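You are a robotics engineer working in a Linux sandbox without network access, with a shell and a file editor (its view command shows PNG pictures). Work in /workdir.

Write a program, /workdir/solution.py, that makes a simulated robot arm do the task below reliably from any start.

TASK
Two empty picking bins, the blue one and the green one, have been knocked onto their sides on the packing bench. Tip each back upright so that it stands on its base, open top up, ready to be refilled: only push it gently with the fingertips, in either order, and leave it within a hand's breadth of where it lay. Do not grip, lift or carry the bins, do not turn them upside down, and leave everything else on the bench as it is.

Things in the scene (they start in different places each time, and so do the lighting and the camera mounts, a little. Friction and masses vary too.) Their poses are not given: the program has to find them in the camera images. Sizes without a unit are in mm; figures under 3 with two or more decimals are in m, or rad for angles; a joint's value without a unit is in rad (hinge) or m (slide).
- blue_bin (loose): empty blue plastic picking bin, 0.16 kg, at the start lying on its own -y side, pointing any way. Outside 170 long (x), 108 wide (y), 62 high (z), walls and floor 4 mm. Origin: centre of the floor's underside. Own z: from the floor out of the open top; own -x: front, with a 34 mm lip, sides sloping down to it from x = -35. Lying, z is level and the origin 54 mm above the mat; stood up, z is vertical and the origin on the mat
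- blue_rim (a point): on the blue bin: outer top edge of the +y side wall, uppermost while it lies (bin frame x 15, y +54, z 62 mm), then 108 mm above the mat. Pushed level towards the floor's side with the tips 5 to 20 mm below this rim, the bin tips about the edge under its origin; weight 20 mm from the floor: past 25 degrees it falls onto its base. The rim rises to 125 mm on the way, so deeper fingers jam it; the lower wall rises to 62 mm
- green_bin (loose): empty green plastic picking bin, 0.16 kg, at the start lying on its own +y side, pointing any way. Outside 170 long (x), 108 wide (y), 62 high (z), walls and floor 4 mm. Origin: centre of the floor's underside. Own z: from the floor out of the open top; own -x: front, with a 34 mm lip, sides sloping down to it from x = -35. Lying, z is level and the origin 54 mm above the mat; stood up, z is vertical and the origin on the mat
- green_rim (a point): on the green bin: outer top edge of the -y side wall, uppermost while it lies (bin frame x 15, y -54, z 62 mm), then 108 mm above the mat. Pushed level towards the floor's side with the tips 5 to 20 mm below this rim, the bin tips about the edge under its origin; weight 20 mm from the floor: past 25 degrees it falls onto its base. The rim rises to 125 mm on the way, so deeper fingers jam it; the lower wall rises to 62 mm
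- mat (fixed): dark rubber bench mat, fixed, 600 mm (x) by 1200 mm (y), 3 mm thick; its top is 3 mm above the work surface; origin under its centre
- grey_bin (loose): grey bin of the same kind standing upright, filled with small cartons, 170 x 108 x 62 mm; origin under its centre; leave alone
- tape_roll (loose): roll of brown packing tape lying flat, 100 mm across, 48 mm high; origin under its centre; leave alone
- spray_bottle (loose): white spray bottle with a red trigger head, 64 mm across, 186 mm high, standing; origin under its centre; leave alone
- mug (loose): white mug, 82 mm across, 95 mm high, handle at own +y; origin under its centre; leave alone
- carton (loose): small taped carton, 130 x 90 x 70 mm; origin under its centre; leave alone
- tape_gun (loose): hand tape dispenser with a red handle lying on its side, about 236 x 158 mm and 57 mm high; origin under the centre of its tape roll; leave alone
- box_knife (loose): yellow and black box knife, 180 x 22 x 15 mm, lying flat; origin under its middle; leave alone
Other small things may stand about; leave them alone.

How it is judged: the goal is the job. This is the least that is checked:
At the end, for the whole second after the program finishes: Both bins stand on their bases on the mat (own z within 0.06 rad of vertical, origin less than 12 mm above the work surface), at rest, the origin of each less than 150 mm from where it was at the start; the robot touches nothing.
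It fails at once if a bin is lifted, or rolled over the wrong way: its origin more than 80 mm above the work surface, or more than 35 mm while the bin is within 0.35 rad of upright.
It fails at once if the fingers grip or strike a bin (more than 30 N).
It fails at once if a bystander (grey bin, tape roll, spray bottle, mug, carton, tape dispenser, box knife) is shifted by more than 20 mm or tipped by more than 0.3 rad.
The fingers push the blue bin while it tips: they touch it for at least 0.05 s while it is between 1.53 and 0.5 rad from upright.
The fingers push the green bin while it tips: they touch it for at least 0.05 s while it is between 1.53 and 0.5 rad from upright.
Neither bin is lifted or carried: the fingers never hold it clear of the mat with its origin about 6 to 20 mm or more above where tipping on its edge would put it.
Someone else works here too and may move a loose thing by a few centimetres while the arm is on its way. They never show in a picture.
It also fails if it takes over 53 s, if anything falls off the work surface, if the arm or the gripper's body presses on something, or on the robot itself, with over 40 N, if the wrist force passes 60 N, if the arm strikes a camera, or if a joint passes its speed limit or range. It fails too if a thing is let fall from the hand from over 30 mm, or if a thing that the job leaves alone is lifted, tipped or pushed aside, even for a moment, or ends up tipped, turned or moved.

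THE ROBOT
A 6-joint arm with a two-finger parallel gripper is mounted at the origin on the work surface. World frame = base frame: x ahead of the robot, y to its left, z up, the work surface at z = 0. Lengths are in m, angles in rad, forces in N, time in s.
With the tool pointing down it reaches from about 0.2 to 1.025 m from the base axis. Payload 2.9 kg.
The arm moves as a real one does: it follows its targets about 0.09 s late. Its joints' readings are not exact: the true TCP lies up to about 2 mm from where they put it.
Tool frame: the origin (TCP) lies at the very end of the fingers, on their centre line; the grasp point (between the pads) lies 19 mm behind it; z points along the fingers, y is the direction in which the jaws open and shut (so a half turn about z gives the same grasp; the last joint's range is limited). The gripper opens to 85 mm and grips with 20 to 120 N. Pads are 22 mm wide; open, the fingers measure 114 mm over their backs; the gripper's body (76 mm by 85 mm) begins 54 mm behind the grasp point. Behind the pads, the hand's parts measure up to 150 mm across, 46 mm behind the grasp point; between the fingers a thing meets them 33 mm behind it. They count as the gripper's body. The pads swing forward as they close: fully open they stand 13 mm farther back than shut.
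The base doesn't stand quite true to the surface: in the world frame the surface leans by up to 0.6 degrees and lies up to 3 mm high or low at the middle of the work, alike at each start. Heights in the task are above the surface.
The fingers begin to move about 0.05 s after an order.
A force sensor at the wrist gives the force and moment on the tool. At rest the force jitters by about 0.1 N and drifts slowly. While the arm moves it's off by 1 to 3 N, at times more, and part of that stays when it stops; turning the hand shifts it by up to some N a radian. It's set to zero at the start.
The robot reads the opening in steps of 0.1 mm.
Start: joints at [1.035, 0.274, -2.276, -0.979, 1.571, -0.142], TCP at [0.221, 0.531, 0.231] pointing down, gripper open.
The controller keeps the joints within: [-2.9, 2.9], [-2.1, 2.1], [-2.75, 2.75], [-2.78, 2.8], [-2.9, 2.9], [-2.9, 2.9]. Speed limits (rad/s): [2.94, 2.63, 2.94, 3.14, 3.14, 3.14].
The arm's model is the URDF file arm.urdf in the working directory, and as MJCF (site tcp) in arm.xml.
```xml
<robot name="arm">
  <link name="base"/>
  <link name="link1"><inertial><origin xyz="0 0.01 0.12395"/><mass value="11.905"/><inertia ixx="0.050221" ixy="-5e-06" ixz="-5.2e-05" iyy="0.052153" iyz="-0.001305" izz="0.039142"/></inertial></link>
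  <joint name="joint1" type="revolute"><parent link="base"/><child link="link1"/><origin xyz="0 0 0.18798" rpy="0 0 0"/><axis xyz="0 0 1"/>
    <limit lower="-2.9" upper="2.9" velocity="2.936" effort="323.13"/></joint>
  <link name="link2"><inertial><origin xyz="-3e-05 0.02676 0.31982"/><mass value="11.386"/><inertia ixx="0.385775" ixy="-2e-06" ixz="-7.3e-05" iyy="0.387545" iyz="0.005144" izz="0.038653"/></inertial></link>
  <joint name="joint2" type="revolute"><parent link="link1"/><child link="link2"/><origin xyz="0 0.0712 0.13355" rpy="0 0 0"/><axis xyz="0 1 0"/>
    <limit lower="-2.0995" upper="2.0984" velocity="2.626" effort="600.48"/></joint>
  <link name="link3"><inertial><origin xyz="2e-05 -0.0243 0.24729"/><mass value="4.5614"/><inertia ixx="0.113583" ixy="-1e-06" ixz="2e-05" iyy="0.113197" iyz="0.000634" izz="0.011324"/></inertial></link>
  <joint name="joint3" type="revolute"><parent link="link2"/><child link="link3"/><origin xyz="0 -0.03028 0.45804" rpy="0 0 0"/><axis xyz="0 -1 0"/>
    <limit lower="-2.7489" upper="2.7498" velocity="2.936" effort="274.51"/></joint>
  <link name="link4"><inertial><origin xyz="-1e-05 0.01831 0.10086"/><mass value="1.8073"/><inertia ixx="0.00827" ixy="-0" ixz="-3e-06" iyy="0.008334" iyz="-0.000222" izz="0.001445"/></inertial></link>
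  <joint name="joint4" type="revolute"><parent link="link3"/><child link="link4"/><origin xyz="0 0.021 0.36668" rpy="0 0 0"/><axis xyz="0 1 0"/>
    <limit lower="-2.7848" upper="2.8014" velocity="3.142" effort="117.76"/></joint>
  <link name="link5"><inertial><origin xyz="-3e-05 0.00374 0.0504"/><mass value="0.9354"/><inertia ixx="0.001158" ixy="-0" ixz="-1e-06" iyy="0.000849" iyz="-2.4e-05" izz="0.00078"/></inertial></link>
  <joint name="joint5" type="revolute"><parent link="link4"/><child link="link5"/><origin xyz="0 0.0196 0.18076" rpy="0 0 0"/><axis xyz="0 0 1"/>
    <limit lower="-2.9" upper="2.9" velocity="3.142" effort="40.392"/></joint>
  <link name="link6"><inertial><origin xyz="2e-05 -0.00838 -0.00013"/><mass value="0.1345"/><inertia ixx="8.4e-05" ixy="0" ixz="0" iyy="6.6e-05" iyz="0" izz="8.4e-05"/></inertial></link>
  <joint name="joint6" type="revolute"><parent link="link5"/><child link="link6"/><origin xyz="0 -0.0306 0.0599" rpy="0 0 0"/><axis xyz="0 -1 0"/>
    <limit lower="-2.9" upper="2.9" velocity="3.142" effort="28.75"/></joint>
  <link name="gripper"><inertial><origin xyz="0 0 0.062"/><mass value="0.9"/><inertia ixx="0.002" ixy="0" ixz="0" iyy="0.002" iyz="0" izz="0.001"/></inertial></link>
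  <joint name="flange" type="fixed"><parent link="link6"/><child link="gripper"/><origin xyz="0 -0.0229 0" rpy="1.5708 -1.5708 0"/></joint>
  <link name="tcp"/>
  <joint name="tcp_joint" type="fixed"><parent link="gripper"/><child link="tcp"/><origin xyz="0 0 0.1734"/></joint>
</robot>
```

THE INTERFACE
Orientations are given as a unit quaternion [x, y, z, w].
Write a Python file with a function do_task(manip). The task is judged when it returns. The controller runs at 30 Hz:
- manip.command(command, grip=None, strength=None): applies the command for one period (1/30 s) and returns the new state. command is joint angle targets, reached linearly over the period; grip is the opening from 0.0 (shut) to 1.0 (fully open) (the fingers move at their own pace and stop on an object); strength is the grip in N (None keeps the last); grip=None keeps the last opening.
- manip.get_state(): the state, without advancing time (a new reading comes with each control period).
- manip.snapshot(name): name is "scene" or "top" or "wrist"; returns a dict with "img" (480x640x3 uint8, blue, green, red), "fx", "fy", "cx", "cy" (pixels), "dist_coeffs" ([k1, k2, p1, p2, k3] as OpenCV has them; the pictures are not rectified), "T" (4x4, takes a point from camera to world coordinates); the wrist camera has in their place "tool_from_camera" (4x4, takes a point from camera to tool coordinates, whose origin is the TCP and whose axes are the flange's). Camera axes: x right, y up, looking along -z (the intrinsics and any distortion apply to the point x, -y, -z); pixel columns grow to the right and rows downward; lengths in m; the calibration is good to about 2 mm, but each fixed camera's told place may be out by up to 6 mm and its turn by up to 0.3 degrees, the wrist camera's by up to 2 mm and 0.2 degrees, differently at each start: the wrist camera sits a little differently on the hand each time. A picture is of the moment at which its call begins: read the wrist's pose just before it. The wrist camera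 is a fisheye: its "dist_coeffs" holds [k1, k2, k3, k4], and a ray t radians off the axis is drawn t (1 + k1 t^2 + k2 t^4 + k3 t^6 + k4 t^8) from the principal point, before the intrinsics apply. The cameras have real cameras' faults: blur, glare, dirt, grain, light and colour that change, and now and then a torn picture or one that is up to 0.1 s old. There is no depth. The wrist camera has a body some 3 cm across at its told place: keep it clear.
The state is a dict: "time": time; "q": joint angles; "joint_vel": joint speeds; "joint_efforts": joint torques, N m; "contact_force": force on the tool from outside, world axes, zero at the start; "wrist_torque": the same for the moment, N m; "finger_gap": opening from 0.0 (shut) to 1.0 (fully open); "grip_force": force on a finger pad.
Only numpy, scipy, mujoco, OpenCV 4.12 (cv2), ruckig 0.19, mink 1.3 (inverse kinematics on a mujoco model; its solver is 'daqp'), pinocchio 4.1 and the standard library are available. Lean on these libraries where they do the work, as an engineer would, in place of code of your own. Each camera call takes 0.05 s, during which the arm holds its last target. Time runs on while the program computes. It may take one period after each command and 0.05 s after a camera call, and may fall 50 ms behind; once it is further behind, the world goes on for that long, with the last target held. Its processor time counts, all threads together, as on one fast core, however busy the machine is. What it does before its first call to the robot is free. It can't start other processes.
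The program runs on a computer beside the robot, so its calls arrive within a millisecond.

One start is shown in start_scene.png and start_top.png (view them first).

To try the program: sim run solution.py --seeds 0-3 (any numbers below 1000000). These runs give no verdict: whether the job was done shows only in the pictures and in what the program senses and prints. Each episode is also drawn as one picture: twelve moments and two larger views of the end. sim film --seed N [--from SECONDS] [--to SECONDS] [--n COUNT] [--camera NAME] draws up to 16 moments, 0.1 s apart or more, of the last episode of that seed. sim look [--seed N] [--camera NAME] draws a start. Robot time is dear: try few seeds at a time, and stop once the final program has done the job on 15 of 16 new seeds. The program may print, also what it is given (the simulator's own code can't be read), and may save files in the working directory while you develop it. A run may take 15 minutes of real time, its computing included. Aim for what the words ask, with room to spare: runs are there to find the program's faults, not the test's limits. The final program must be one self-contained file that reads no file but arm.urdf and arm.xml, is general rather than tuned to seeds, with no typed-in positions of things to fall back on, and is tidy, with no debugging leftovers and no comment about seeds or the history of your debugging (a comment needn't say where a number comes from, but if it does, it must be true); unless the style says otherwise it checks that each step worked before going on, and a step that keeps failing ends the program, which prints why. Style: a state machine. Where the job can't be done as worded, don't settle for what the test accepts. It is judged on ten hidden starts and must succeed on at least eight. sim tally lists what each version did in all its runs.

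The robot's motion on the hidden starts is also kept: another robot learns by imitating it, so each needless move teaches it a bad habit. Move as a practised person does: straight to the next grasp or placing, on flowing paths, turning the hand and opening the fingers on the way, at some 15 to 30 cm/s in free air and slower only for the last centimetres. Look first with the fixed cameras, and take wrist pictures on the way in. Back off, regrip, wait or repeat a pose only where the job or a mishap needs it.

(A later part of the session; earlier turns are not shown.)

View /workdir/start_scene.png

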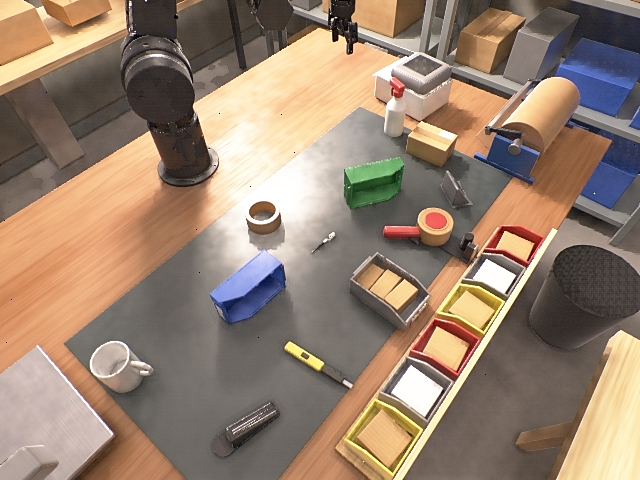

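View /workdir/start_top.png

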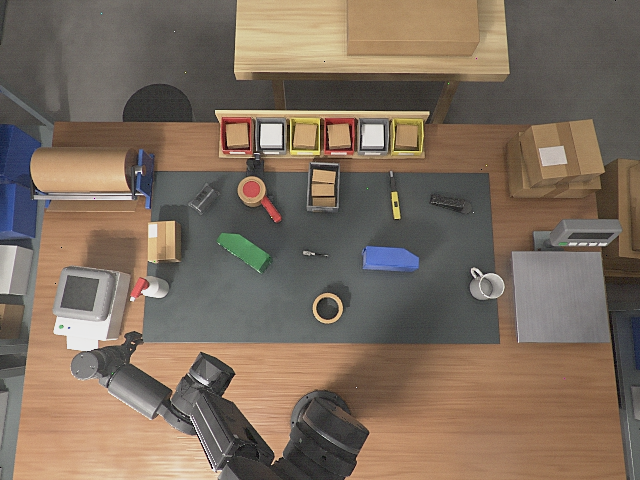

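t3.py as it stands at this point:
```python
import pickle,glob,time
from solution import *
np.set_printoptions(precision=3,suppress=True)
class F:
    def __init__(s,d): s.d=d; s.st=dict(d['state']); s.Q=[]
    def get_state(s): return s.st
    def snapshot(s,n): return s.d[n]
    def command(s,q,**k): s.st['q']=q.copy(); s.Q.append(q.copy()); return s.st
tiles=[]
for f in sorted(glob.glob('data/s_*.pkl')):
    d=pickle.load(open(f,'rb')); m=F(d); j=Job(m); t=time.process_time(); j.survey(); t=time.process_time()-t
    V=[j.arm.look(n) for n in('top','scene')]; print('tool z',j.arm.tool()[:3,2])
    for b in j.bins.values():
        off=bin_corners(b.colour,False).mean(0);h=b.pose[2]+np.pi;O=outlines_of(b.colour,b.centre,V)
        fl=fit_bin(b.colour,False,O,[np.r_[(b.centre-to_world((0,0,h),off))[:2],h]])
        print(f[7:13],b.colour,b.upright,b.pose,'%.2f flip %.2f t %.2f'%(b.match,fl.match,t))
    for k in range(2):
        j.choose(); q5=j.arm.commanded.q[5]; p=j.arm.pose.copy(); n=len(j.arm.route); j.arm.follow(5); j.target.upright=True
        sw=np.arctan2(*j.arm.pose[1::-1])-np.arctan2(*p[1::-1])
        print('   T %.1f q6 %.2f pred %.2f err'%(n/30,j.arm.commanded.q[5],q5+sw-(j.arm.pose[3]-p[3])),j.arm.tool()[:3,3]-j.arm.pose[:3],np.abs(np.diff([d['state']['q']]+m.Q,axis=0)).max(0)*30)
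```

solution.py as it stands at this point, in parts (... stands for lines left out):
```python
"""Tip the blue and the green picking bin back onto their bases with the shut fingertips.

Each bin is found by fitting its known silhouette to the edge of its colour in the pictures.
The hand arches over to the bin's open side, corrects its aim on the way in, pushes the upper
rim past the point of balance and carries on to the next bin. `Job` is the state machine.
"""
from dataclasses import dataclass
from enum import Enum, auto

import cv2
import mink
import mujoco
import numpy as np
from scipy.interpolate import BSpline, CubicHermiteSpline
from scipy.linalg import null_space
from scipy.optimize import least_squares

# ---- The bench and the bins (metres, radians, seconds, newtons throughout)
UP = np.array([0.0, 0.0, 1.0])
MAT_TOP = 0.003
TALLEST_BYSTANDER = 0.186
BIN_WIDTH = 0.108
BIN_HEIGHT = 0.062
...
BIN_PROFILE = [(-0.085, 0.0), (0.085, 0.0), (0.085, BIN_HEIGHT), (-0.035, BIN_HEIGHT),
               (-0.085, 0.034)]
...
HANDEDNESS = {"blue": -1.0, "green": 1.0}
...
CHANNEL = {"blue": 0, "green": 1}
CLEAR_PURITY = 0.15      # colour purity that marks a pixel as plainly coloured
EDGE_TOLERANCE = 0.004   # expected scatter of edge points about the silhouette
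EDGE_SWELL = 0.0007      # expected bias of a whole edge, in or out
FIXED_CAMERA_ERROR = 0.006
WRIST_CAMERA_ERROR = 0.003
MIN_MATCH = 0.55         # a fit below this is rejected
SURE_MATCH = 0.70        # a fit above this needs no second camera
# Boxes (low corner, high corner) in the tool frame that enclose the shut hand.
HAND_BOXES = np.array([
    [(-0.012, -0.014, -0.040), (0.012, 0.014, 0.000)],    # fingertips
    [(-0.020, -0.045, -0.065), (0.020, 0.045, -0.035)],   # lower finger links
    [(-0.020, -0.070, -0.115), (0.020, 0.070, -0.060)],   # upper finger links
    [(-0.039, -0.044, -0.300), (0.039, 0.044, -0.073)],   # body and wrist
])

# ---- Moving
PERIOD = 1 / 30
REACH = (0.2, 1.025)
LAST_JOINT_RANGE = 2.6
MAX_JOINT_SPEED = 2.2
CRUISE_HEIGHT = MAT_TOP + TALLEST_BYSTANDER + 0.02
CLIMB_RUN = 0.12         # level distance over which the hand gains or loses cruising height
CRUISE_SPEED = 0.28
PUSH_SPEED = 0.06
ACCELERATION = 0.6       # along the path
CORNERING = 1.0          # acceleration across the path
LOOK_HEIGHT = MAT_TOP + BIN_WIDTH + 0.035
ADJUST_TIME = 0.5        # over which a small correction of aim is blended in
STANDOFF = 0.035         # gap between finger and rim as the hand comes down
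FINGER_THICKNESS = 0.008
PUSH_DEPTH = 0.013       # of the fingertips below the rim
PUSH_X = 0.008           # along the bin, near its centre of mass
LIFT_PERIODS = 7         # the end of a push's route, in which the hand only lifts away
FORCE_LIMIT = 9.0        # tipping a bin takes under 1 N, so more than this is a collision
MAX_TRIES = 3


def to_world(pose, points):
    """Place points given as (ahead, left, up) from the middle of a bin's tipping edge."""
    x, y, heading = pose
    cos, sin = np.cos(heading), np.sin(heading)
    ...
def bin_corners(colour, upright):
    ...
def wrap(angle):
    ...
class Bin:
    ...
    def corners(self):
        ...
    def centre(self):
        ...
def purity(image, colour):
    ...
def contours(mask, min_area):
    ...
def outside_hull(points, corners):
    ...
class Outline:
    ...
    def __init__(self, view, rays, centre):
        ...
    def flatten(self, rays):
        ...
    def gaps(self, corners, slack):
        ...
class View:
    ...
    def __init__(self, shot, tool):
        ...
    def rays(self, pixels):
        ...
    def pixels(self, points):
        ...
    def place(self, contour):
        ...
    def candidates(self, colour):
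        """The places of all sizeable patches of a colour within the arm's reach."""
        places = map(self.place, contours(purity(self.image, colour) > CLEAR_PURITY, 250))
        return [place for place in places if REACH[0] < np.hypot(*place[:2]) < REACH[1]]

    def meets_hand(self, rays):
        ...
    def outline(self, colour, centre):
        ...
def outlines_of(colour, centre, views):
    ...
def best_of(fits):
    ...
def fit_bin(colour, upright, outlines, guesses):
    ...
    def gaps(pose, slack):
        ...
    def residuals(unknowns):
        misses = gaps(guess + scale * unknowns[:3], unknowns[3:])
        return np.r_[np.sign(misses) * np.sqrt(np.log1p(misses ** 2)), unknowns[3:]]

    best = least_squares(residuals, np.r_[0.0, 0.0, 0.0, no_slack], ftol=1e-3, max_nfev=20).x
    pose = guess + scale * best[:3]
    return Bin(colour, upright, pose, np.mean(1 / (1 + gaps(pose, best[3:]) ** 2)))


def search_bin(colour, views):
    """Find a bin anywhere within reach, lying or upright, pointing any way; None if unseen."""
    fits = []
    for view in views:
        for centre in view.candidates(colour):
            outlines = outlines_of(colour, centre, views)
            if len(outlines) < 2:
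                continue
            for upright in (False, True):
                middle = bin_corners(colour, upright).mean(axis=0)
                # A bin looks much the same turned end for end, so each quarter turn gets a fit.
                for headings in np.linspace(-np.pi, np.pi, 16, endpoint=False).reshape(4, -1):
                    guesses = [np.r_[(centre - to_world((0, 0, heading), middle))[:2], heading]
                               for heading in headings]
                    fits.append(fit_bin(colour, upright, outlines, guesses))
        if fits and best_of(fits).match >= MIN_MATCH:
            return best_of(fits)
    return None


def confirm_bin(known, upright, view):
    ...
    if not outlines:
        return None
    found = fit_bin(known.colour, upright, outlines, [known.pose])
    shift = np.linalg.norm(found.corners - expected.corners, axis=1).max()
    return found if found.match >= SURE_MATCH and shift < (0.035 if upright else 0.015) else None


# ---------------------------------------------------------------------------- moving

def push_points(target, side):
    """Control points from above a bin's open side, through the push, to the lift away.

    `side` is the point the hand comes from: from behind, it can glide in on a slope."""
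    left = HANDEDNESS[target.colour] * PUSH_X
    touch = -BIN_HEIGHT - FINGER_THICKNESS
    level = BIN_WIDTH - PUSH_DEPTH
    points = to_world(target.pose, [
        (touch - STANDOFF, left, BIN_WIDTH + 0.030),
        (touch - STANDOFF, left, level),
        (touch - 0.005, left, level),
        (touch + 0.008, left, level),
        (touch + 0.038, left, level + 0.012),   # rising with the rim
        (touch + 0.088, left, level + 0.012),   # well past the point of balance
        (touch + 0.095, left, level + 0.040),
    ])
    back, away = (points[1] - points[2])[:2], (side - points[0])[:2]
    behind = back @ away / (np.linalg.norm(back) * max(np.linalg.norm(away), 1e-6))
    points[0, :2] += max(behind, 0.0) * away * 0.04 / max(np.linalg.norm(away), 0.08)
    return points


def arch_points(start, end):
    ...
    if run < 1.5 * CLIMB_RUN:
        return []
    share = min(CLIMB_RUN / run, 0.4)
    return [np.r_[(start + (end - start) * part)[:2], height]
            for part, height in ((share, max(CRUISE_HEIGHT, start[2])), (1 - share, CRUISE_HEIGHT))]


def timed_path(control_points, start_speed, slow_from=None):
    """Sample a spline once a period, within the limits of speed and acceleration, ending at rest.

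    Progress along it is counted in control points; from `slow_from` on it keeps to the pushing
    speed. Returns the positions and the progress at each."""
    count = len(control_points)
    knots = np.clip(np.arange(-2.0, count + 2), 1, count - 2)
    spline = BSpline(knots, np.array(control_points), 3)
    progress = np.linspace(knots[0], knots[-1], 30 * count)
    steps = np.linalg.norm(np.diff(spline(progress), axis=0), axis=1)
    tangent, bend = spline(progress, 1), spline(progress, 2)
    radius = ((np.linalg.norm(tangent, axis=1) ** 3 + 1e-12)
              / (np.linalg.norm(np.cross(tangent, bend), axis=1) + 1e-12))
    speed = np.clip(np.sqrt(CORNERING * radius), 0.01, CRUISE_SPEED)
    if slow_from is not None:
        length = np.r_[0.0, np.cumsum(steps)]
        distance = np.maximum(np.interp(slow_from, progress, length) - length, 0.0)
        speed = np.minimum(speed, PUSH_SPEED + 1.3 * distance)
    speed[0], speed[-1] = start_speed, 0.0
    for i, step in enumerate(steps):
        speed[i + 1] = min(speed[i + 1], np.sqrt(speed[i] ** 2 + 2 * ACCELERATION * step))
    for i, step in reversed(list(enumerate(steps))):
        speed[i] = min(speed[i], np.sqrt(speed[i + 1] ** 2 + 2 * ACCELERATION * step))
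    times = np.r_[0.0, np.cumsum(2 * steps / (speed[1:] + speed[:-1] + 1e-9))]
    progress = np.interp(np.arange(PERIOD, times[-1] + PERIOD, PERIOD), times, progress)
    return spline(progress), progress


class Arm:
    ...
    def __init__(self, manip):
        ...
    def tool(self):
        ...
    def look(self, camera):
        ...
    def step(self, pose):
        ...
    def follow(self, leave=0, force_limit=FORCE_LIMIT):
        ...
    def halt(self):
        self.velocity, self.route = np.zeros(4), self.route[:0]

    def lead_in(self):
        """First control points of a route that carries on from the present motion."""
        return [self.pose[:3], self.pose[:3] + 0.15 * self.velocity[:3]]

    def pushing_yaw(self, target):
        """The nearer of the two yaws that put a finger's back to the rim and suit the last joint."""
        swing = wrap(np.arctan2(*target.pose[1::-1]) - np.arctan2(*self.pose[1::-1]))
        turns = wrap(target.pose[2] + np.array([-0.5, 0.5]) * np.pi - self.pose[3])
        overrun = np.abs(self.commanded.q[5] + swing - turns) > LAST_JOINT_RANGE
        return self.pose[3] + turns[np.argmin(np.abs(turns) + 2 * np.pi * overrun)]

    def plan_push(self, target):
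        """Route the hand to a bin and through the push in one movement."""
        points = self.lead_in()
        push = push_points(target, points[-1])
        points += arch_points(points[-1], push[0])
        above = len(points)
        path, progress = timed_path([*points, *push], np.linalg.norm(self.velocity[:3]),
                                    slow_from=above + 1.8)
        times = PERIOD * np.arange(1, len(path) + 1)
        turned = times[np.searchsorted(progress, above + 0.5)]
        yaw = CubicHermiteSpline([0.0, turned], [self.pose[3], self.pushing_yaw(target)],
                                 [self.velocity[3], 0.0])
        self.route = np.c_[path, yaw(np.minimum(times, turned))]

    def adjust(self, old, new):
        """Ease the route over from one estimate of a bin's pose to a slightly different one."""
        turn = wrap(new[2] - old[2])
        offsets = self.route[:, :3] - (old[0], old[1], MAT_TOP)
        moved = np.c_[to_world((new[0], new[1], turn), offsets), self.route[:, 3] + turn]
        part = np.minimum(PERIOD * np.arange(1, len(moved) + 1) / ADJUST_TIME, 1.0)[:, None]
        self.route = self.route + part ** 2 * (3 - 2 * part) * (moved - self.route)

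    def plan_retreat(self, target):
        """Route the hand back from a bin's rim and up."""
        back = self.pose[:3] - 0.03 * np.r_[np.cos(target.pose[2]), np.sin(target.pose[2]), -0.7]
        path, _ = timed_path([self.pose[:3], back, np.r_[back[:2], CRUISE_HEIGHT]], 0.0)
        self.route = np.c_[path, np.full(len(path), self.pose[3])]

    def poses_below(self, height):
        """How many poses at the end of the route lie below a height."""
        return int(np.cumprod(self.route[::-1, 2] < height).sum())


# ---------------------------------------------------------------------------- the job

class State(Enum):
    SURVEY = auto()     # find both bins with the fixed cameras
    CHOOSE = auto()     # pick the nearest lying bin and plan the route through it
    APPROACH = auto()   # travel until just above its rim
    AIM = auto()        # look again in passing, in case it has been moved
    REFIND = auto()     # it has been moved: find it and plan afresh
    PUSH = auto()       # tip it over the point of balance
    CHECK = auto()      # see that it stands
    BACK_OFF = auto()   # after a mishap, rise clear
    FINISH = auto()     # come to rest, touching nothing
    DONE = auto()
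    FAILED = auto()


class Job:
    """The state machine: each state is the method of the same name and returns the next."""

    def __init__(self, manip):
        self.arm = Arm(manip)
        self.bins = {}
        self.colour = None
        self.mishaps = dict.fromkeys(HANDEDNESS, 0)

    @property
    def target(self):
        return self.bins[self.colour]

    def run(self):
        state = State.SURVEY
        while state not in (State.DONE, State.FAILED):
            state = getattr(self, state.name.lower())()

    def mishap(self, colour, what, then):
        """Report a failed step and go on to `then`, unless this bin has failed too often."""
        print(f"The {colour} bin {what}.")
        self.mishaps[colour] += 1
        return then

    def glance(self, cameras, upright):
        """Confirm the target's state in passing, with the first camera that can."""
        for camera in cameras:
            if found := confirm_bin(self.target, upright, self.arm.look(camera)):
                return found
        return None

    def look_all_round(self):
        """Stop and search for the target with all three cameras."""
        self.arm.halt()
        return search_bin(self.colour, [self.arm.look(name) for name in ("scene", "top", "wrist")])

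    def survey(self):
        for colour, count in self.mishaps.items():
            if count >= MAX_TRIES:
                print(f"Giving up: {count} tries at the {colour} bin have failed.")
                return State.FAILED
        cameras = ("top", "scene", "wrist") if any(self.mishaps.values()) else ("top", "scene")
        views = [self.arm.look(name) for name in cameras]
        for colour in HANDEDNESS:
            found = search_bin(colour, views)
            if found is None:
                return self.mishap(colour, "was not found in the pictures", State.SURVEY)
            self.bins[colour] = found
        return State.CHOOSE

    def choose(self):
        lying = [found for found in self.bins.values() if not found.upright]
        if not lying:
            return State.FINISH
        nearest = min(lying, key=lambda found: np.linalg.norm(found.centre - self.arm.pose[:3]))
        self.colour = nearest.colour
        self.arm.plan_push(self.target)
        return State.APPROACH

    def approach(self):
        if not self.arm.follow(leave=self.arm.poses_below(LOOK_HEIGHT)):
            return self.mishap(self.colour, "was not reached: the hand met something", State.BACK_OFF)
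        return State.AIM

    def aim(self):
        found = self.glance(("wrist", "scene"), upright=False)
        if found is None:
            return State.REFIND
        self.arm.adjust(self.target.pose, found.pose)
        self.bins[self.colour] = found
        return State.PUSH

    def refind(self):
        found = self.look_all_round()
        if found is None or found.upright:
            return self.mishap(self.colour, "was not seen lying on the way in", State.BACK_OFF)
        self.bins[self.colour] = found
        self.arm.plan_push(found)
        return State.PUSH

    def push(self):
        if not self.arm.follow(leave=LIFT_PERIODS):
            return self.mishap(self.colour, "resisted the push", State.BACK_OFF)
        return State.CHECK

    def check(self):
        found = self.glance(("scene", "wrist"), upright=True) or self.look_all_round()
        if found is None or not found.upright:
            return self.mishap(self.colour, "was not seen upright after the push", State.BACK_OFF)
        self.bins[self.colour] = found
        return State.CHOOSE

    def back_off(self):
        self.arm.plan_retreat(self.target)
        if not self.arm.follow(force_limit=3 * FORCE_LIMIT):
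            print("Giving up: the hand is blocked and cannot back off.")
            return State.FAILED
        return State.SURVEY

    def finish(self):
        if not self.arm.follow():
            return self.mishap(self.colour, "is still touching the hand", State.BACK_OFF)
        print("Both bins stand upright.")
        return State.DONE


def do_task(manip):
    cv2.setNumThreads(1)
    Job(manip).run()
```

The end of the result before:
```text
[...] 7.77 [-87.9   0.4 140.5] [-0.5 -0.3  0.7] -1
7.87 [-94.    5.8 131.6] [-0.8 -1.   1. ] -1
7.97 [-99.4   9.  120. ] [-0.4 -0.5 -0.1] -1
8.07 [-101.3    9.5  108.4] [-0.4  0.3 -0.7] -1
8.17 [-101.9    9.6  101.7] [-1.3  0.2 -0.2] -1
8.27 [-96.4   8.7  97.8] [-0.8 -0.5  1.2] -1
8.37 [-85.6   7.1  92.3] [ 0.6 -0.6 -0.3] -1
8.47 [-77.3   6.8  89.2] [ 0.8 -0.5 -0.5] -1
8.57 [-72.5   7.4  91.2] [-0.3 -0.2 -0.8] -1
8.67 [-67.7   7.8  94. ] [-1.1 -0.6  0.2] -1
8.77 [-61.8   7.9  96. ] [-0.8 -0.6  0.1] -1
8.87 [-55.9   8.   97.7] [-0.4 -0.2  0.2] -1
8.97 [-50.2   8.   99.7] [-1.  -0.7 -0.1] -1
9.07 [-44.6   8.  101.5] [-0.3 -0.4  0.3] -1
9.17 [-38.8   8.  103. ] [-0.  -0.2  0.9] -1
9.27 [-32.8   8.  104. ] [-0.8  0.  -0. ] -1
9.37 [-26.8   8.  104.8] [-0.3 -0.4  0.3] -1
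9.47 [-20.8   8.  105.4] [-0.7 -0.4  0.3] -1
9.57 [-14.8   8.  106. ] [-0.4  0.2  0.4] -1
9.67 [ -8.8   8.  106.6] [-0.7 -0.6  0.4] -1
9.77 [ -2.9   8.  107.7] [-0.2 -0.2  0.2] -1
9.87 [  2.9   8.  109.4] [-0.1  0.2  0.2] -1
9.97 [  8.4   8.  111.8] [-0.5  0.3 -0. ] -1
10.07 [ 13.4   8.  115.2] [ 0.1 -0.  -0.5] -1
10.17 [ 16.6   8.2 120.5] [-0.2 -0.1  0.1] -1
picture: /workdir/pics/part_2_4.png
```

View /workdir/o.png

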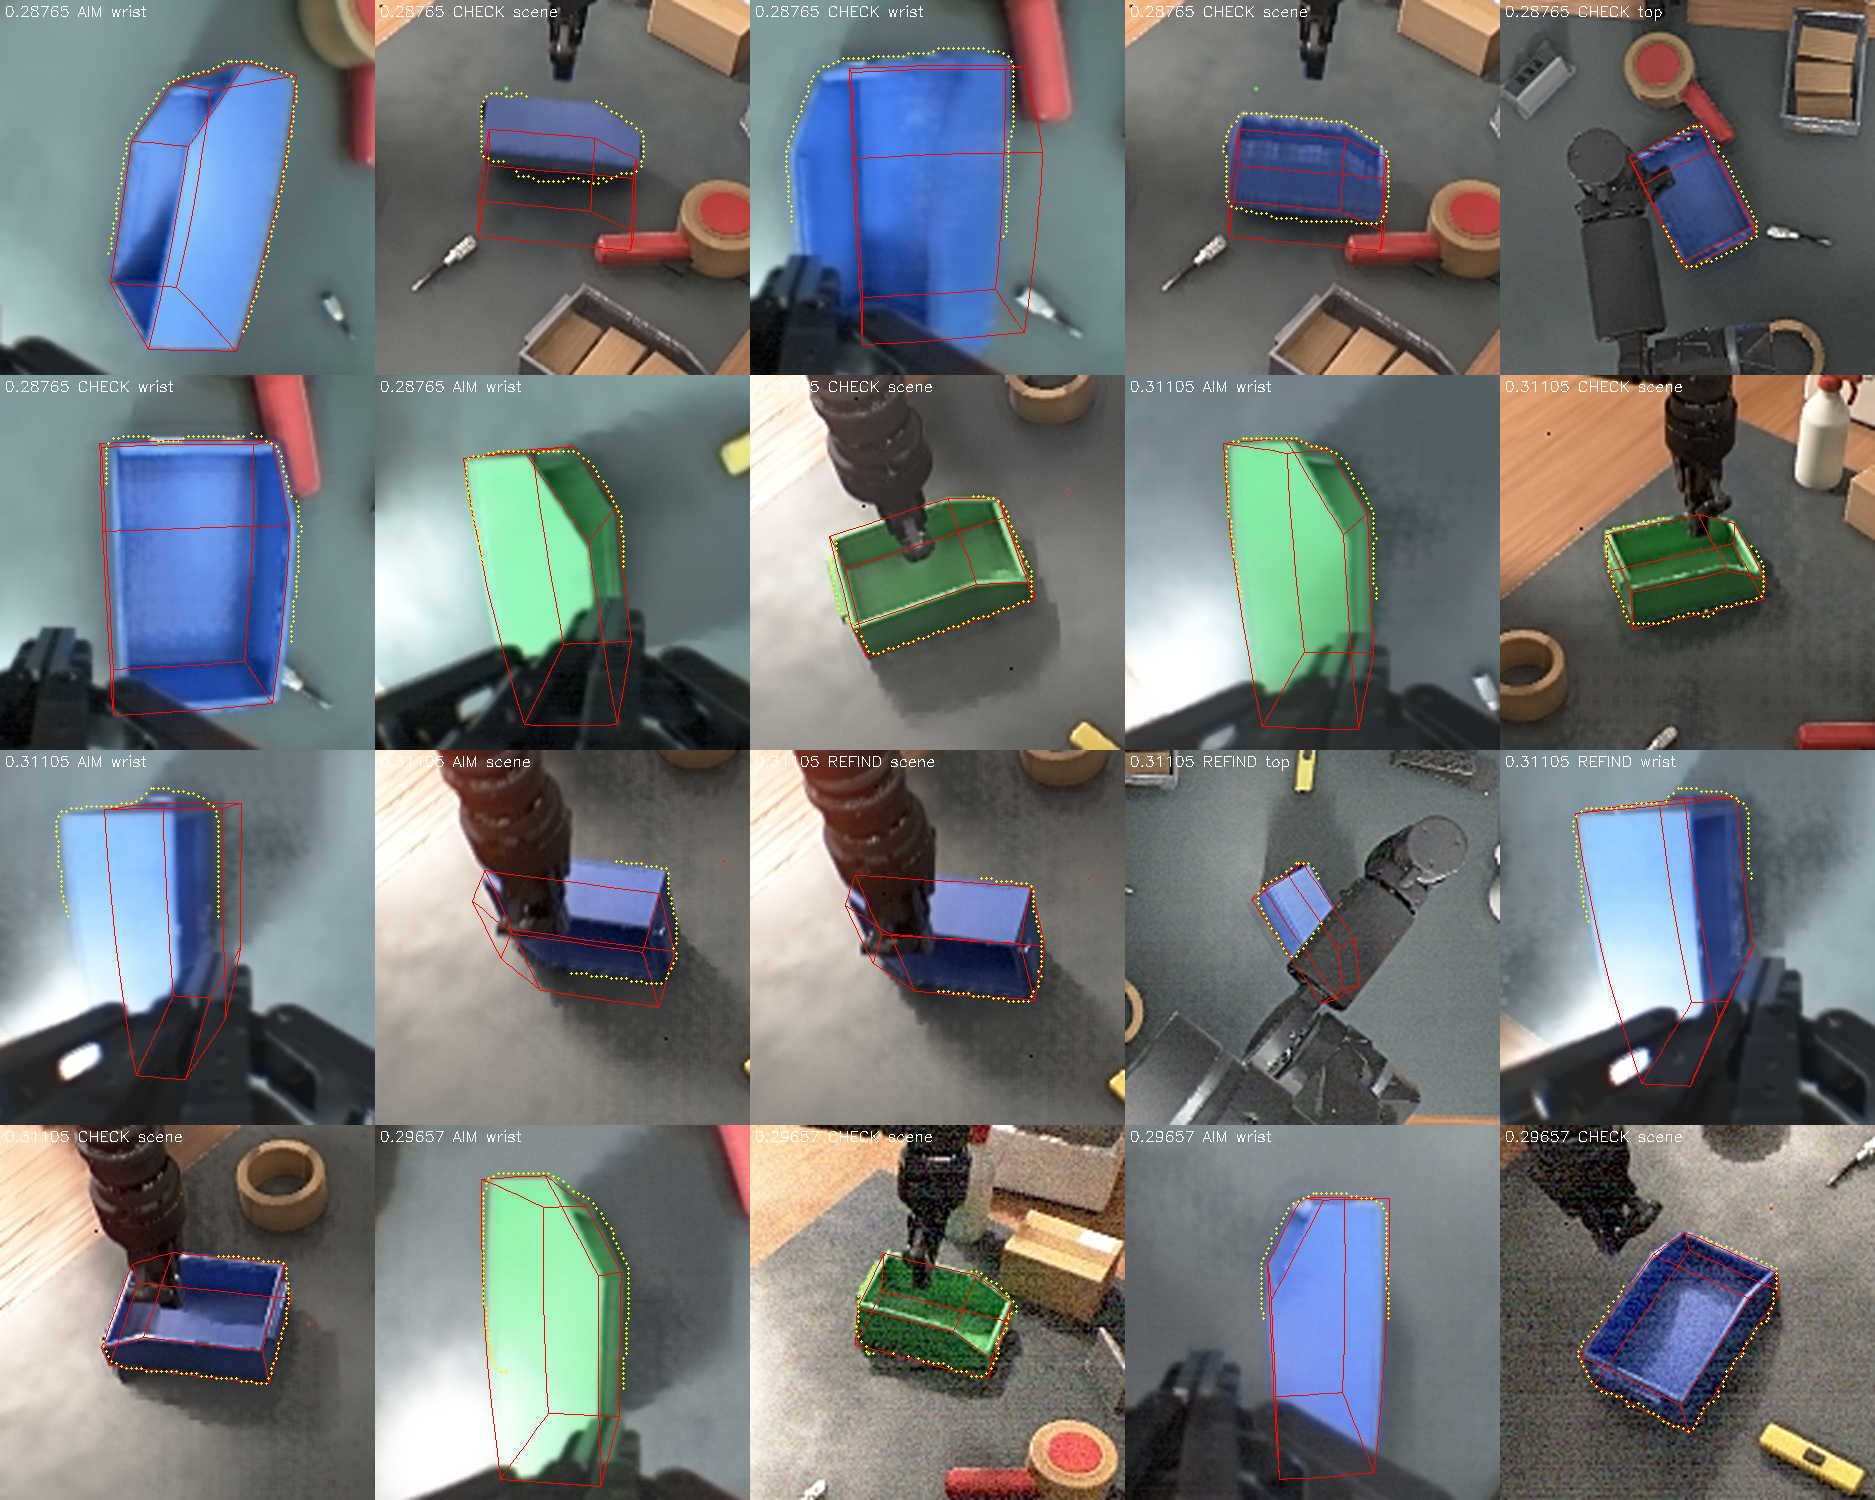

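```bash
cd /workdir; cat > je.py <<'E'
import pickle,sys
from solution import *
log,shots,ev=pickle.load(open(f'data/r_{sys.argv[1]}.pkl','rb'))
t=np.array([r['time'] for _,r in log]);Q=np.array([r['q'] for _,r in log]);C=np.array([q for q,_ in log])
im=np.full((1400,1400,3),255,np.uint8);k=1390/t[-1]
def pl(x,y,col): cv2.polylines(im,[np.c_[x,y].astype(np.int32)],False,col,1,cv2.LINE_AA)
for j in range(4):
    y=100+200*j
    for g in(-50,0,50): pl([0,1400],[y+g]*2,(200,)*3)
    pl(t*k,y-(np.interp(t-.09,t,C[:,j])-Q[:,j])*1e4,(0,0,255)); pl(t*k,y-np.gradient(C[:,j],t)*150,(255,0,0))
w=[s for n,_,s in shots if n=='wrist'][2]
im[800:,:700]=cv2.resize(((w['img'][245:335,240:345]/255.)**.5*255).astype(np.uint8),(700,600),interpolation=cv2.INTER_CUBIC)
v=View(w,np.eye(4))
for z in (0,10,20,30,40):
    for y in(-8,0,8): 
        p=(v.pixels(np.array([[.011,y/1e3,-z/1e3]]))[0]-(240,245)+.5)*600/90; cv2.circle(im,(int(p[0]),int(p[1])+800),2,(0,0,255),-1)
w=pickle.load(open('data/s_0.2866.pkl','rb'))['wrist']
im[800:,700:]=cv2.resize(((w['img'][250:340,165:270]/255.)**.5*255).astype(np.uint8),(700,600),interpolation=cv2.INTER_CUBIC)
cv2.imwrite('m.png',im)
E
python je.py 0.28765
```

View /workdir/m.png

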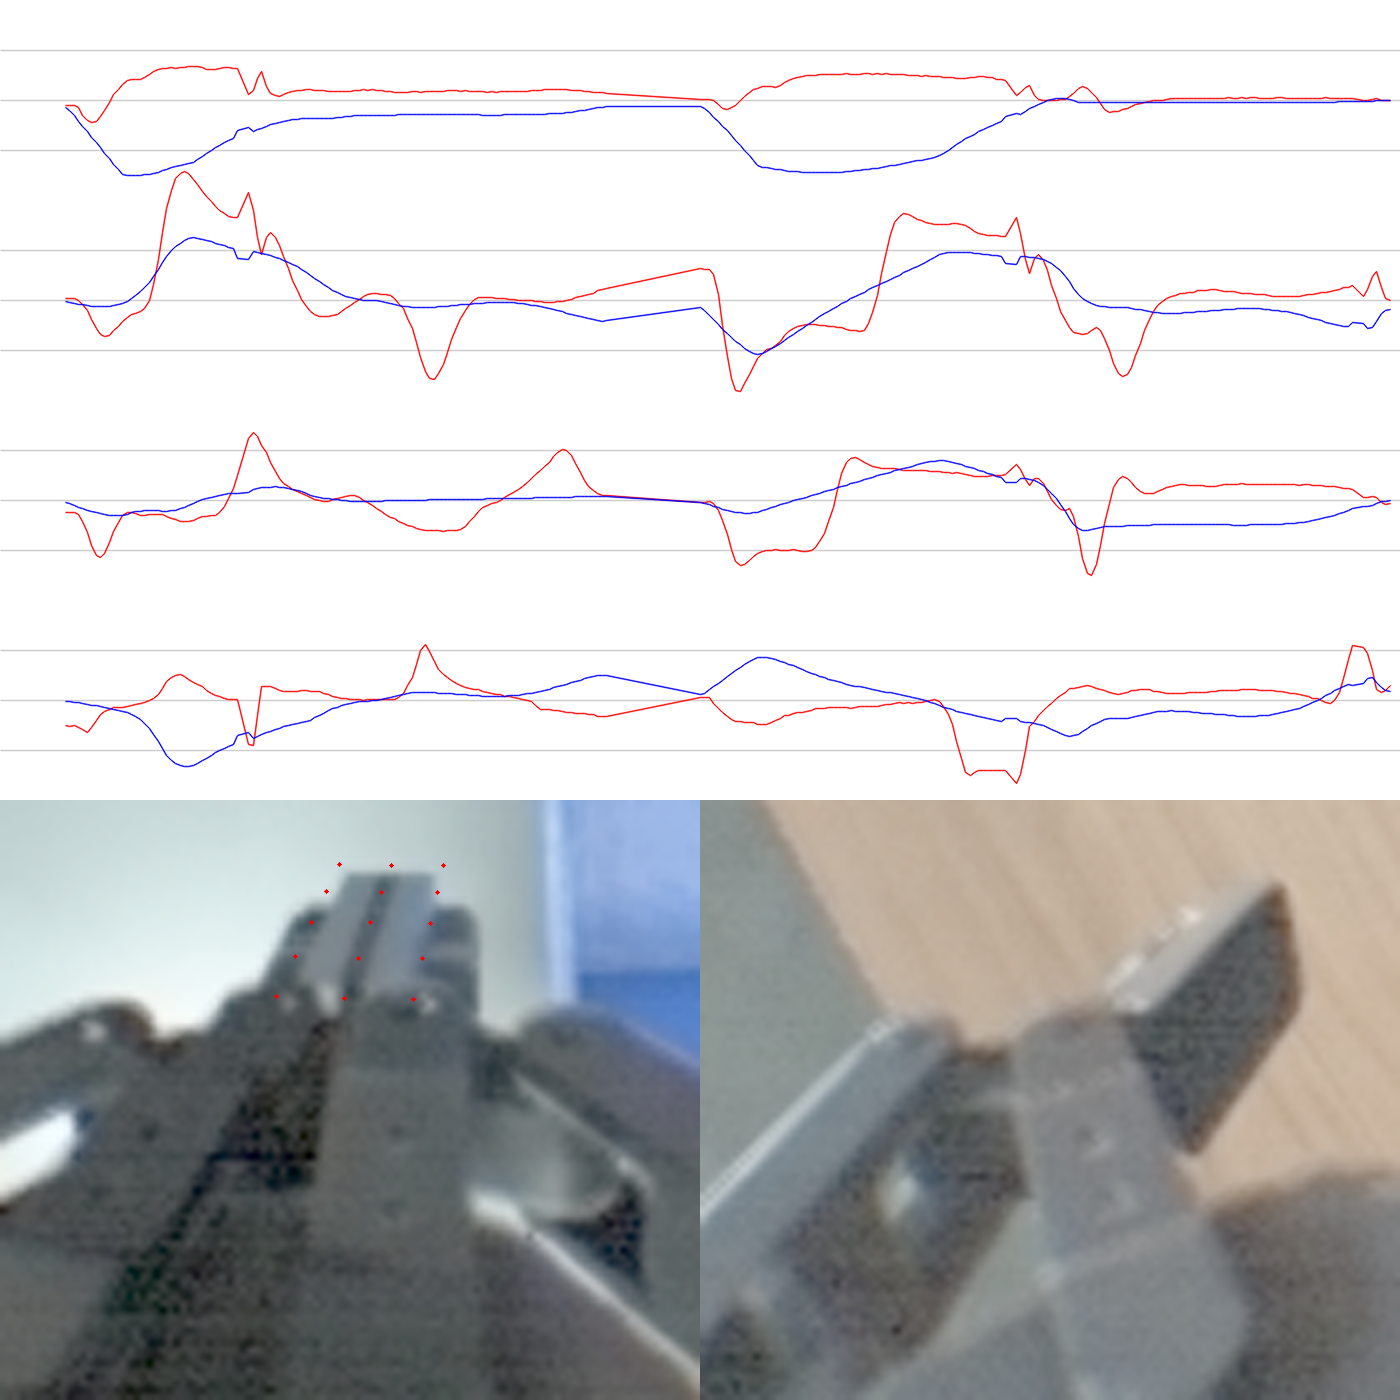

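```bash
cd /workdir; python - <<'E'
s=open('solution.py').read()
def R(a,b):
    global s
    assert s.count(a)==1,a
    s=s.replace(a,b)
def B(a,b,new):
    global s
    i=s.index(a); j=s.index(b,i); s=s[:i]+new+s[j:]
R("FINGER_THICKNESS = 0.008","PAD_HALF_WIDTH = 0.011")
R("PUSH_DEPTH = 0.013       # of the fingertips below the rim\n","")
B("STANDOFF = ","PAD_HALF","""# Control points of the push: how far the pads' leading edge is past the rim, and the tips above it.
PUSH_SHAPE = [
    (-0.038, 0.030), (-0.038, -0.024),                   # down, clear of the open side
    (-0.008, -0.018), (0.015, -0.009), (0.042, 0.000),   # touch 15 mm deep, rise with the rim
    (0.088, 0.000),                                      # well past the point of balance
    (0.095, 0.030),                                      # lift away
]
""")
R("BIN_WIDTH + 0.035","BIN_WIDTH + 0.020")
B("    touch = -BIN_HEIGHT","    back, away","""    points = to_world(target.pose, [(ahead - BIN_HEIGHT - PAD_HALF_WIDTH, left, BIN_WIDTH + up)
                                    for ahead, up in PUSH_SHAPE])
""")
B("    def pushing_yaw","    def plan_push",'''    def pushing_yaw(self, target):
        """The yaw that puts the pads' side edges to the rim; the fingers' backs have a step that
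        would catch it. Of the two such yaws the nearer wins, the one with the camera ahead if
        there is little in it, provided the last joint allows."""
        swing = wrap(np.arctan2(*target.pose[1::-1]) - np.arctan2(*self.pose[1::-1]))
        turns = wrap(target.pose[2] + np.array([0.0, np.pi]) - self.pose[3])
        overrun = np.abs(self.commanded.q[5] + swing - turns) > LAST_JOINT_RANGE
        return self.pose[3] + turns[np.argmin(np.abs(turns) + (0.0, 0.5) + 2 * np.pi * overrun)]

''')
R('''        path, progress = timed_path([*points, *push], np.linalg.norm(self.velocity[:3]),
                                    slow_from=above + 1.8)''','''        end_yaw = self.pushing_yaw(target)
        turn_time = max(abs(end_yaw - self.pose[3]) / TURN_SPEED, PERIOD)
        speed = np.clip(np.linalg.norm(push[1] - points[0]) / turn_time, PUSH_SPEED, CRUISE_SPEED)
        path, progress = timed_path([*points, *push], np.linalg.norm(self.velocity[:3]), speed,
                                    slow_from=above + 1.8)''')
R('''[self.pose[3], self.pushing_yaw(target)],
                                 [self''','''[self.pose[3], end_yaw], [self''')
R("start_speed, slow_from","start_speed=0.0, top_speed=CRUISE_SPEED, slow_from")
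R("0.01, CRUISE_SPEED)","0.01, top_speed)")
R("PUSH_SPEED = 0.06\n","PUSH_SPEED = 0.06\nTURN_SPEED = 1.2         # of the hand about the vertical, averaged over a route\n")
R("MAX_JOINT_SPEED = 2.2","MAX_JOINT_SPEED = 2.4")
B("    def adjust","    def poses_below",'''    def adjust(self, old, new):
        """Ease the route over from one pose of a bin to another, hanging back if it is far."""
        turn = wrap(new[2] - old[2])
        offsets = self.route[:, :3] - (old[0], old[1], MAT_TOP)
        change = np.c_[to_world((new[0], new[1], turn), offsets), self.route[:, 3] + turn] - self.route
        delay = max(np.linalg.norm(change[0, :3]) - 0.012, 1e-6) / PUSH_SPEED
        planned = PERIOD * np.arange(len(self.route))
        times = np.arange(0.0, planned[-1] + delay, PERIOD)
        held_back = times + delay * np.expm1(-times / delay)
        route, change = (make_interp_spline(planned, poses, k=1)(held_back)
                         for poses in (self.route, change))
        part = np.minimum(times / ADJUST_TIME, 1.0)[:, None]
        self.route = route + part ** 2 * (3 - 2 * part) * change

    def plan_move(self, via, end):
        """Route the hand from rest to a point, rounding the corner `via`."""
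        path, _ = timed_path([*self.lead_in(), via, end])
        self.route = np.c_[path, np.full(len(path), self.pose[3])]

''')
R("BSpline, CubicHermiteSpline","BSpline, CubicHermiteSpline, make_interp_spline")
R("np.sqrt(np.log1p(misses ** 2)), unknowns[3:]]","np.sqrt(np.log1p(misses ** 2)),\n                     0.3 * unknowns[:3], unknowns[3:]]")
B("def search_bin","# ---------------------------------------------------------------------------- moving",'''def fit_any_heading(colour, upright, outlines, centre):
    """Fit a bin about a point. It looks much alike end for end, so each quarter turn gets a fit."""
    middle = bin_corners(colour, upright).mean(axis=0)
    guesses = np.array([np.r_[(centre - to_world((0, 0, heading), middle))[:2], heading]
                        for heading in np.linspace(-np.pi, np.pi, 16, endpoint=False)])
    return best_of(fit_bin(colour, upright, outlines, quarter) for quarter in np.split(guesses, 4))


def search_bin(colour, views):
    """Find a bin anywhere within reach, lying or upright; None unless two views agree on it."""
    fits = []
    for view in views:
        for centre in view.candidates(colour):
            outlines = outlines_of(colour, centre, views)
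            if len(outlines) < 2:
                continue
            fits += [fit_any_heading(colour, upright, outlines, centre) for upright in (False, True)]
            if best_of(fits).match >= SURE_MATCH:
                return best_of(fits)
    return best_of(found for found in fits if found.match >= MIN_MATCH)


def confirm_bin(known, upright, view):
    """Refit a bin near its known pose from one picture; None if the picture leaves doubt."""
    expected = Bin(known.colour, upright, known.pose, 0.0)
    outlines = outlines_of(known.colour, expected.centre, [view])
    if not outlines:
        return None
    nudges = itertools.product((-0.02, 0.0, 0.02), (-0.02, 0.0, 0.02), (-0.15, 0.0, 0.15))
    found = fit_bin(known.colour, upright, outlines, [known.pose + nudge for nudge in nudges])
    shift = np.linalg.norm(found.corners - expected.corners, axis=1).max()
    return found if found.match >= SURE_MATCH and shift < MAX_SHIFT else None


''')
R("from dataclasses","import itertools\nfrom dataclasses")
R("# Boxes (low","MAX_SHIFT = 0.05         # a bin that has moved further than this is searched for afresh\n# Boxes (low")
R('''        """The places of all sizeable patches of a colour within the arm's reach."""
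        places = map(self.place, contours(purity(self.image, colour) > CLEAR_PURITY, 250))''','''        """The places of the sizeable patches of a colour within reach, largest first."""
        patches = contours(purity(self.image, colour) > CLEAR_PURITY, 250)
        places = map(self.place, sorted(patches, key=cv2.contourArea, reverse=True))''')
B("class State","def do_task",'''class State(Enum):
    SURVEY = auto()       # find both bins with the fixed cameras
    CHOOSE = auto()       # pick the nearest lying bin and plan the route through it
    APPROACH = auto()     # travel until just above its rim
    AIM = auto()          # look again in passing, in case it has been moved
    REFIND = auto()       # that look left doubt: stop, use all cameras, plan afresh
    PUSH = auto()         # tip it over the point of balance
    CHECK = auto()        # see in passing that it stands
    RECHECK = auto()      # that look left doubt: stop and use all cameras
    BACK_OFF = auto()     # after a mishap, draw back and rise clear
    CLEAR_VIEW = auto()   # take the arm out of the fixed cameras' way
    FINISH = auto()       # come to rest, touching nothing
    DONE = auto()
    FAILED = auto()


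class Job:
    """The state machine: each state is the method of the same name and returns the next."""

    def __init__(self, manip):
        self.arm = Arm(manip)
        self.bins = {}
        self.scene_bias = {}   # per bin, how far the scene camera on its own misplaces it
        self.colour = None
        self.mishaps = dict.fromkeys(HANDEDNESS, 0)

    @property
    def target(self):
        return self.bins[self.colour]

    def run(self):
        state = State.SURVEY
        while state not in (State.DONE, State.FAILED):
            state = getattr(self, state.name.lower())()

    def mishap(self, what, colour=None, then=State.BACK_OFF):
        """Report and count a failed step."""
        colour = colour or self.colour
        print(f"The {colour} bin {what}.")
        self.mishaps[colour] += 1
        return then

    def glance(self, upright):
        """Confirm the target's state in passing. The wrist camera sees it only when it leads."""
        leading = np.cos(self.arm.pose[3] - self.target.pose[2]) > 0
        if leading and (found := confirm_bin(self.target, upright, self.arm.look("wrist"))):
            return found
        if found := confirm_bin(self.target, upright, self.arm.look("scene")):
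            found.pose -= self.scene_bias[self.colour]
        return found

    def look_all_round(self):
        """Stop and search for the target with all three cameras."""
        self.arm.halt()
        return search_bin(self.colour, [self.arm.look(name) for name in ("scene", "top", "wrist")])

    def survey(self):
        for colour, count in self.mishaps.items():
            if count >= MAX_TRIES:
                print(f"Giving up: {count} tries at the {colour} bin have failed.")
                return State.FAILED
        top, scene = self.arm.look("top"), self.arm.look("scene")
        for colour in HANDEDNESS:
            found = search_bin(colour, [top, scene])
            if found is None:
                return self.mishap("was not found in the pictures", colour, State.CLEAR_VIEW)
            self.bins[colour] = found
            alone = confirm_bin(found, found.upright, scene) or found
            self.scene_bias[colour] = alone.pose - found.pose
        return State.CHOOSE

    def choose(self):
        lying = [found for found in self.bins.values() if not found.upright]
        if not lying:
            return State.FINISH
        nearest = min(lying, key=lambda found: np.linalg.norm(found.centre - self.arm.pose[:3]))
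        self.colour = nearest.colour
        self.arm.plan_push(self.target)
        return State.APPROACH

    def approach(self):
        if not self.arm.follow(leave=self.arm.poses_below(LOOK_HEIGHT)):
            return self.mishap("was not reached: the hand met something")
        return State.AIM

    def aim(self):
        found = self.glance(upright=False)
        if found is None:
            return State.REFIND
        self.arm.adjust(self.target.pose, found.pose)
        self.bins[self.colour] = found
        return State.PUSH

    def refind(self):
        found = self.look_all_round()
        if found is None or found.upright or np.cos(found.pose[2] - self.target.pose[2]) < 0.5:
            return self.mishap("did not look as expected on the way in")
        self.bins[self.colour] = found
        self.arm.plan_push(found)
        return State.PUSH

    def push(self):
        if not self.arm.follow(leave=LIFT_PERIODS):
            return self.mishap("resisted the push")
        return State.CHECK

    def check(self):
        found = self.glance(upright=True)
        if found is None:
            return State.RECHECK
        self.bins[self.colour] = found
        return State.CHOOSE

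    def recheck(self):
        found = self.look_all_round() if self.arm.follow() else None
        if found is None or not found.upright:
            return self.mishap("was not seen upright after the push")
        self.bins[self.colour] = found
        return State.CHOOSE

    def back_off(self):
        heading = self.target.pose[2]
        back = self.arm.pose[:3] + (-0.03 * np.cos(heading), -0.03 * np.sin(heading), 0.02)
        return self.withdraw(back, np.r_[back[:2], max(back[2] + 0.02, CRUISE_HEIGHT)])

    def clear_view(self):
        if self.colour is None:   # the arm has not moved yet, so it is not in the way
            return State.SURVEY
        start = self.arm.pose[:3]
        end = np.r_[start[:2] * PARKING_RADIUS / np.hypot(*start[:2]), start[2] + 0.03]
        return self.withdraw((start + end) / 2, end)

    def withdraw(self, via, end):
        self.arm.plan_move(via, end)
        if not self.arm.follow(force_limit=3 * FORCE_LIMIT):
            print("Giving up: the hand is blocked and cannot withdraw.")
            return State.FAILED
        return State.SURVEY

    def finish(self):
        if not self.arm.follow():
            return self.mishap("is still touching the hand")
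        print("Both bins stand upright.")
        return State.DONE


''')
R("MAX_TRIES = 3","MAX_TRIES = 4")
R("LAST_JOINT_RANGE =","PARKING_RADIUS = 0.3     # from the base axis, when the arm must get out of the cameras' way\nLAST_JOINT_RANGE =")
B("    def poses_below","\n\n# -----",'''    def poses_below(self, height):
        """How many poses remain once the route has come down through a height."""
        below = self.route[:, 2] < height
        return len(below) - 1 - int(np.argmax(below[1:] & ~below[:-1]))
''')
open('solution.py','w').write(s)
h=open('hook.py').read()
h=h.replace("        s=s2\n","""        if len(m.ev)>1 and s.name in('AIM','REFIND','CHECK','RECHECK'):
            a=m.ev[-2][3][j.colour][1]; d=j.target.pose-a; print('        ',[x[0] for x in m.shots[n:]],'ahead %.0f left %.0f turn %.2f'%(1e3*(d[0]*np.cos(a[2])+d[1]*np.sin(a[2])),1e3*(-d[0]*np.sin(a[2])+d[1]*np.cos(a[2])),wrap(d[2])))
        s=s2
""")
open('hook.py','w').write(h)
E
OPENBLAS_NUM_THREADS=1 python t3.py | grep -v tool && cat solution.py hook.py > dev.py && sim run dev.py --seeds 2-5
```

```text
0.2834 blue False [ 0.494 -0.224 -0.154] 0.88 flip 0.73 t 0.26
0.2834 green False [0.519 0.283 0.45 ] 0.90 flip 0.70 t 0.26
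   T 4.5 q6 -0.07 pred -0.08 err [-0. -0.  0.] [0.549 0.47  0.335 0.596 0.001 0.093]
   T 5.1 q6 -0.42 pred -0.41 err [-0.  0.  0.] [0.651 0.582 0.405 0.598 0.003 0.329]
0.2866 blue False [ 0.492 -0.252 -1.904] 0.87 flip 0.58 t 0.24
0.2866 green False [ 0.507  0.295 -2.163] 0.88 flip 0.74 t 0.24
   T 4.6 q6 -0.62 pred -0.62 err [-0. -0. -0.] [0.472 0.386 0.244 0.254 0.    0.363]
   T 4.7 q6 -1.90 pred -1.89 err [-0.  0.  0.] [0.549 0.457 0.244 0.44  0.    0.753]
0.2877 blue False [ 0.541  0.252 -1.065] 0.93 flip 0.75 t 0.32
0.2877 green False [ 0.514 -0.262  2.671] 0.91 flip 0.71 t 0.32
   T 4.4 q6 -1.82 pred -1.82 err [-0. -0.  0.] [0.502 0.431 0.1   0.454 0.001 1.295]
   T 5.3 q6 -0.16 pred -0.15 err [-0.  0. -0.] [0.502 0.431 0.27  0.454 0.001 1.295]
0.2966 blue False [ 0.475 -0.262  0.227] 0.88 flip 0.71 t 0.29
0.2966 green False [0.534 0.275 1.855] 0.83 flip 0.68 t 0.29
   T 5.0 q6 -1.48 pred -1.49 err [-0. -0.  0.] [0.538 0.375 0.232 0.307 0.    0.961]
   T 5.4 q6 -0.86 pred -0.86 err [-0.  0.  0.] [0.656 0.514 0.391 0.476 0.    0.961]
0.2980 blue False [ 0.495  0.238 -1.   ] 0.88 flip 0.74 t 0.32
0.2980 green False [ 0.521 -0.232  1.916] 0.87 flip 0.71 t 0.32
   T 4.3 q6 -1.88 pred -1.88 err [-0. -0.  0.] [0.511 0.449 0.213 0.608 0.001 1.426]
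   T 5.2 q6 -2.47 pred -2.47 err [-0.  0. -0.] [0.534 0.449 0.292 0.608 0.001 1.426]
0.3041 blue False [ 0.521  0.239 -1.46 ] 0.86 flip 0.67 t 0.26
0.3041 green False [ 0.534 -0.219 -0.126] 0.86 flip 0.65 t 0.26
   T 4.4 q6 -1.43 pred -1.42 err [-0. -0. -0.] [0.498 0.412 0.076 0.377 0.    0.906]
   T 4.7 q6 -0.38 pred -0.39 err [-0.  0.  0.] [0.612 0.514 0.264 0.527 0.    0.906]
0.3111 blue False [ 0.479 -0.258  2.091] 0.87 flip 0.63 t 0.29
0.3111 green False [ 0.479  0.228 -3.704] 0.86 flip 0.69 t 0.29
   T 5.1 q6 -2.27 pred -2.25 err [-0. -0. -0.] [0.536 0.372 0.225 0.311 0.002 1.402]
   T 5.3 q6 -2.71 pred -2.71 err [-0.  0. -0.] [0.572 0.427 0.346 0.344 0.002 1.402]
0.3237 blue False [0.514 0.238 0.792] 0.86 flip 0.57 t 0.27
0.3237 green False [ 0.549 -0.244  3.652] 0.90 flip 0.60 t 0.27
   T 4.8 q6 -0.50 pred -0.50 err [-0. -0.  0.] [0.599 0.515 0.374 0.543 0.002 0.339]
   T 4.9 q6 -1.10 pred -1.10 err [-0.  0. -0.] [0.599 0.515 0.374 0.543 0.002 0.339]
seed 2: ran (11.22 s, 0.33 s of it while the program computed)
  peaks (forces smoothed over 0.04 s; joint_speed as a share of its limit): {'wrist_N': 1.01, 'joint_speed': 0.45}; upsets: ['blue_bin was moved 19 mm at 1.7 s']
  printed:
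    0.42 SURVEY 2 cpu 0.311 blue 0 [ 0.495  0.238 -1.   ] 0.88 green 0 [ 0.521 -0.232  1.916] 0.87
    1.81 AIM 1 cpu 0.015 blue 0 [ 0.511  0.232 -0.994] 0.92
             ['scene'] ahead 13 left 9 turn 0.01
    4.66 CHECK 1 cpu 0.012 blue 1 [ 0.513  0.222 -0.968] 0.88
             ['scene'] ahead 10 left -3 turn 0.03
    7.04 AIM 1 cpu 0.015 green 0 [ 0.52  -0.236  1.914] 0.95
             ['wrist'] ahead -4 left 3 turn -0.00
    9.69 CHECK 1 cpu 0.015 green 1 [ 0.512 -0.228  1.902] 0.89
             ['wrist'] ahead 11 left 5 turn -0.01
    Both bins stand upright.
    0.29802 maxF 1.9
seed 3: ran (12.26 s, 0.29 s of it while the program computed)
  peaks (forces smoothed over 0.04 s; joint_speed as a share of its limit): {'wrist_N': 1.05, 'joint_speed': 0.44}; upsets: ['blue_bin was moved 25 mm at 6.5 s']
  printed:
    0.39 SURVEY 2 cpu 0.279 blue 0 [ 0.479 -0.258  2.091] 0.87 green 0 [ 0.479  0.228 -3.704] 0.86
    2.67 AIM 1 cpu 0.017 green 0 [ 0.477  0.233 -3.707] 0.96
             ['wrist'] ahead 4 left -3 turn -0.00
    5.33 CHECK 1 cpu 0.018 green 1 [ 0.469  0.233 -3.711] 0.85
             ['wrist'] ahead 7 left 4 turn -0.00
    7.91 AIM 1 cpu 0.017 blue 0 [ 0.466 -0.237  2.095] 0.87
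             ['wrist'] ahead 25 left 0 turn 0.00
    10.72 CHECK 1 cpu 0.016 blue 1 [ 0.471 -0.222  2.105] 0.80
             ['wrist'] ahead 11 left -12 turn 0.01
    Both bins stand upright.
    0.31105 maxF 2.3
seed 4: ran (11.36 s, 0.36 s of it while the program computed)
  peaks (forces smoothed over 0.04 s; joint_speed as a share of its limit): {'wrist_N': 1.0, 'joint_speed': 0.41}
  printed:
    0.46 SURVEY 2 cpu 0.318 blue 0 [ 0.541  0.252 -1.065] 0.93 green 0 [ 0.514 -0.262  2.671] 0.91
    1.94 AIM 1 cpu 0.014 blue 0 [ 0.541  0.252 -1.069] 0.92
             ['scene'] ahead 0 left 0 turn -0.00
    4.69 CHECK 1 cpu 0.012 blue 1 [ 0.54   0.251 -1.06 ] 0.84
             ['scene'] ahead 1 left -1 turn 0.01
    7.21 AIM 1 cpu 0.011 green 0 [ 0.513 -0.263  2.646] 0.93
             ['scene'] ahead -0 left 1 turn -0.02
    9.82 CHECK 1 cpu 0.013 green 1 [ 0.51  -0.26   2.643] 0.84
             ['scene'] ahead 4 left -1 turn -0.00
    Both bins stand upright.
    0.28765 maxF 2.4
seed 5: ran (12.1 s, 0.3 s of it while the program computed)
  peaks (forces smoothed over 0.04 s; joint_speed as a share of its limit): {'wrist_N': 1.18, 'joint_speed': 0.3}
  printed:
    0.40 SURVEY 2 cpu 0.310 blue 0 [ 0.475 -0.262  0.227] 0.88 green 0 [0.534 0.275 1.855] 0.83
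    2.65 AIM 1 cpu 0.014 green 0 [0.535 0.277 1.859] 0.93
             ['wrist'] ahead 2 left -1 turn 0.00
    5.30 CHECK 1 cpu 0.015 green 1 [0.53  0.282 1.855] 0.86
             ['wrist'] ahead 6 left 3 turn -0.00
    7.92 AIM 1 cpu 0.015 blue 0 [ 0.474 -0.262  0.222] 0.92
             ['wrist'] ahead -1 left 0 turn -0.00
    10.57 CHECK 1 cpu 0.017 blue 1 [ 0.487 -0.271  0.246] 0.87
             ['wrist'] ahead 10 left -11 turn 0.02
    Both bins stand upright.
    0.29657 maxF 2.6
seed 2 drawn, picture: /workdir/pics/film_20_2.png
seed 3 drawn, picture: /workdir/pics/film_20_3.png
seed 4 drawn, picture: /workdir/pics/film_20_4.png
seed 5 drawn, picture: /workdir/pics/film_20_5.png
4 run
```

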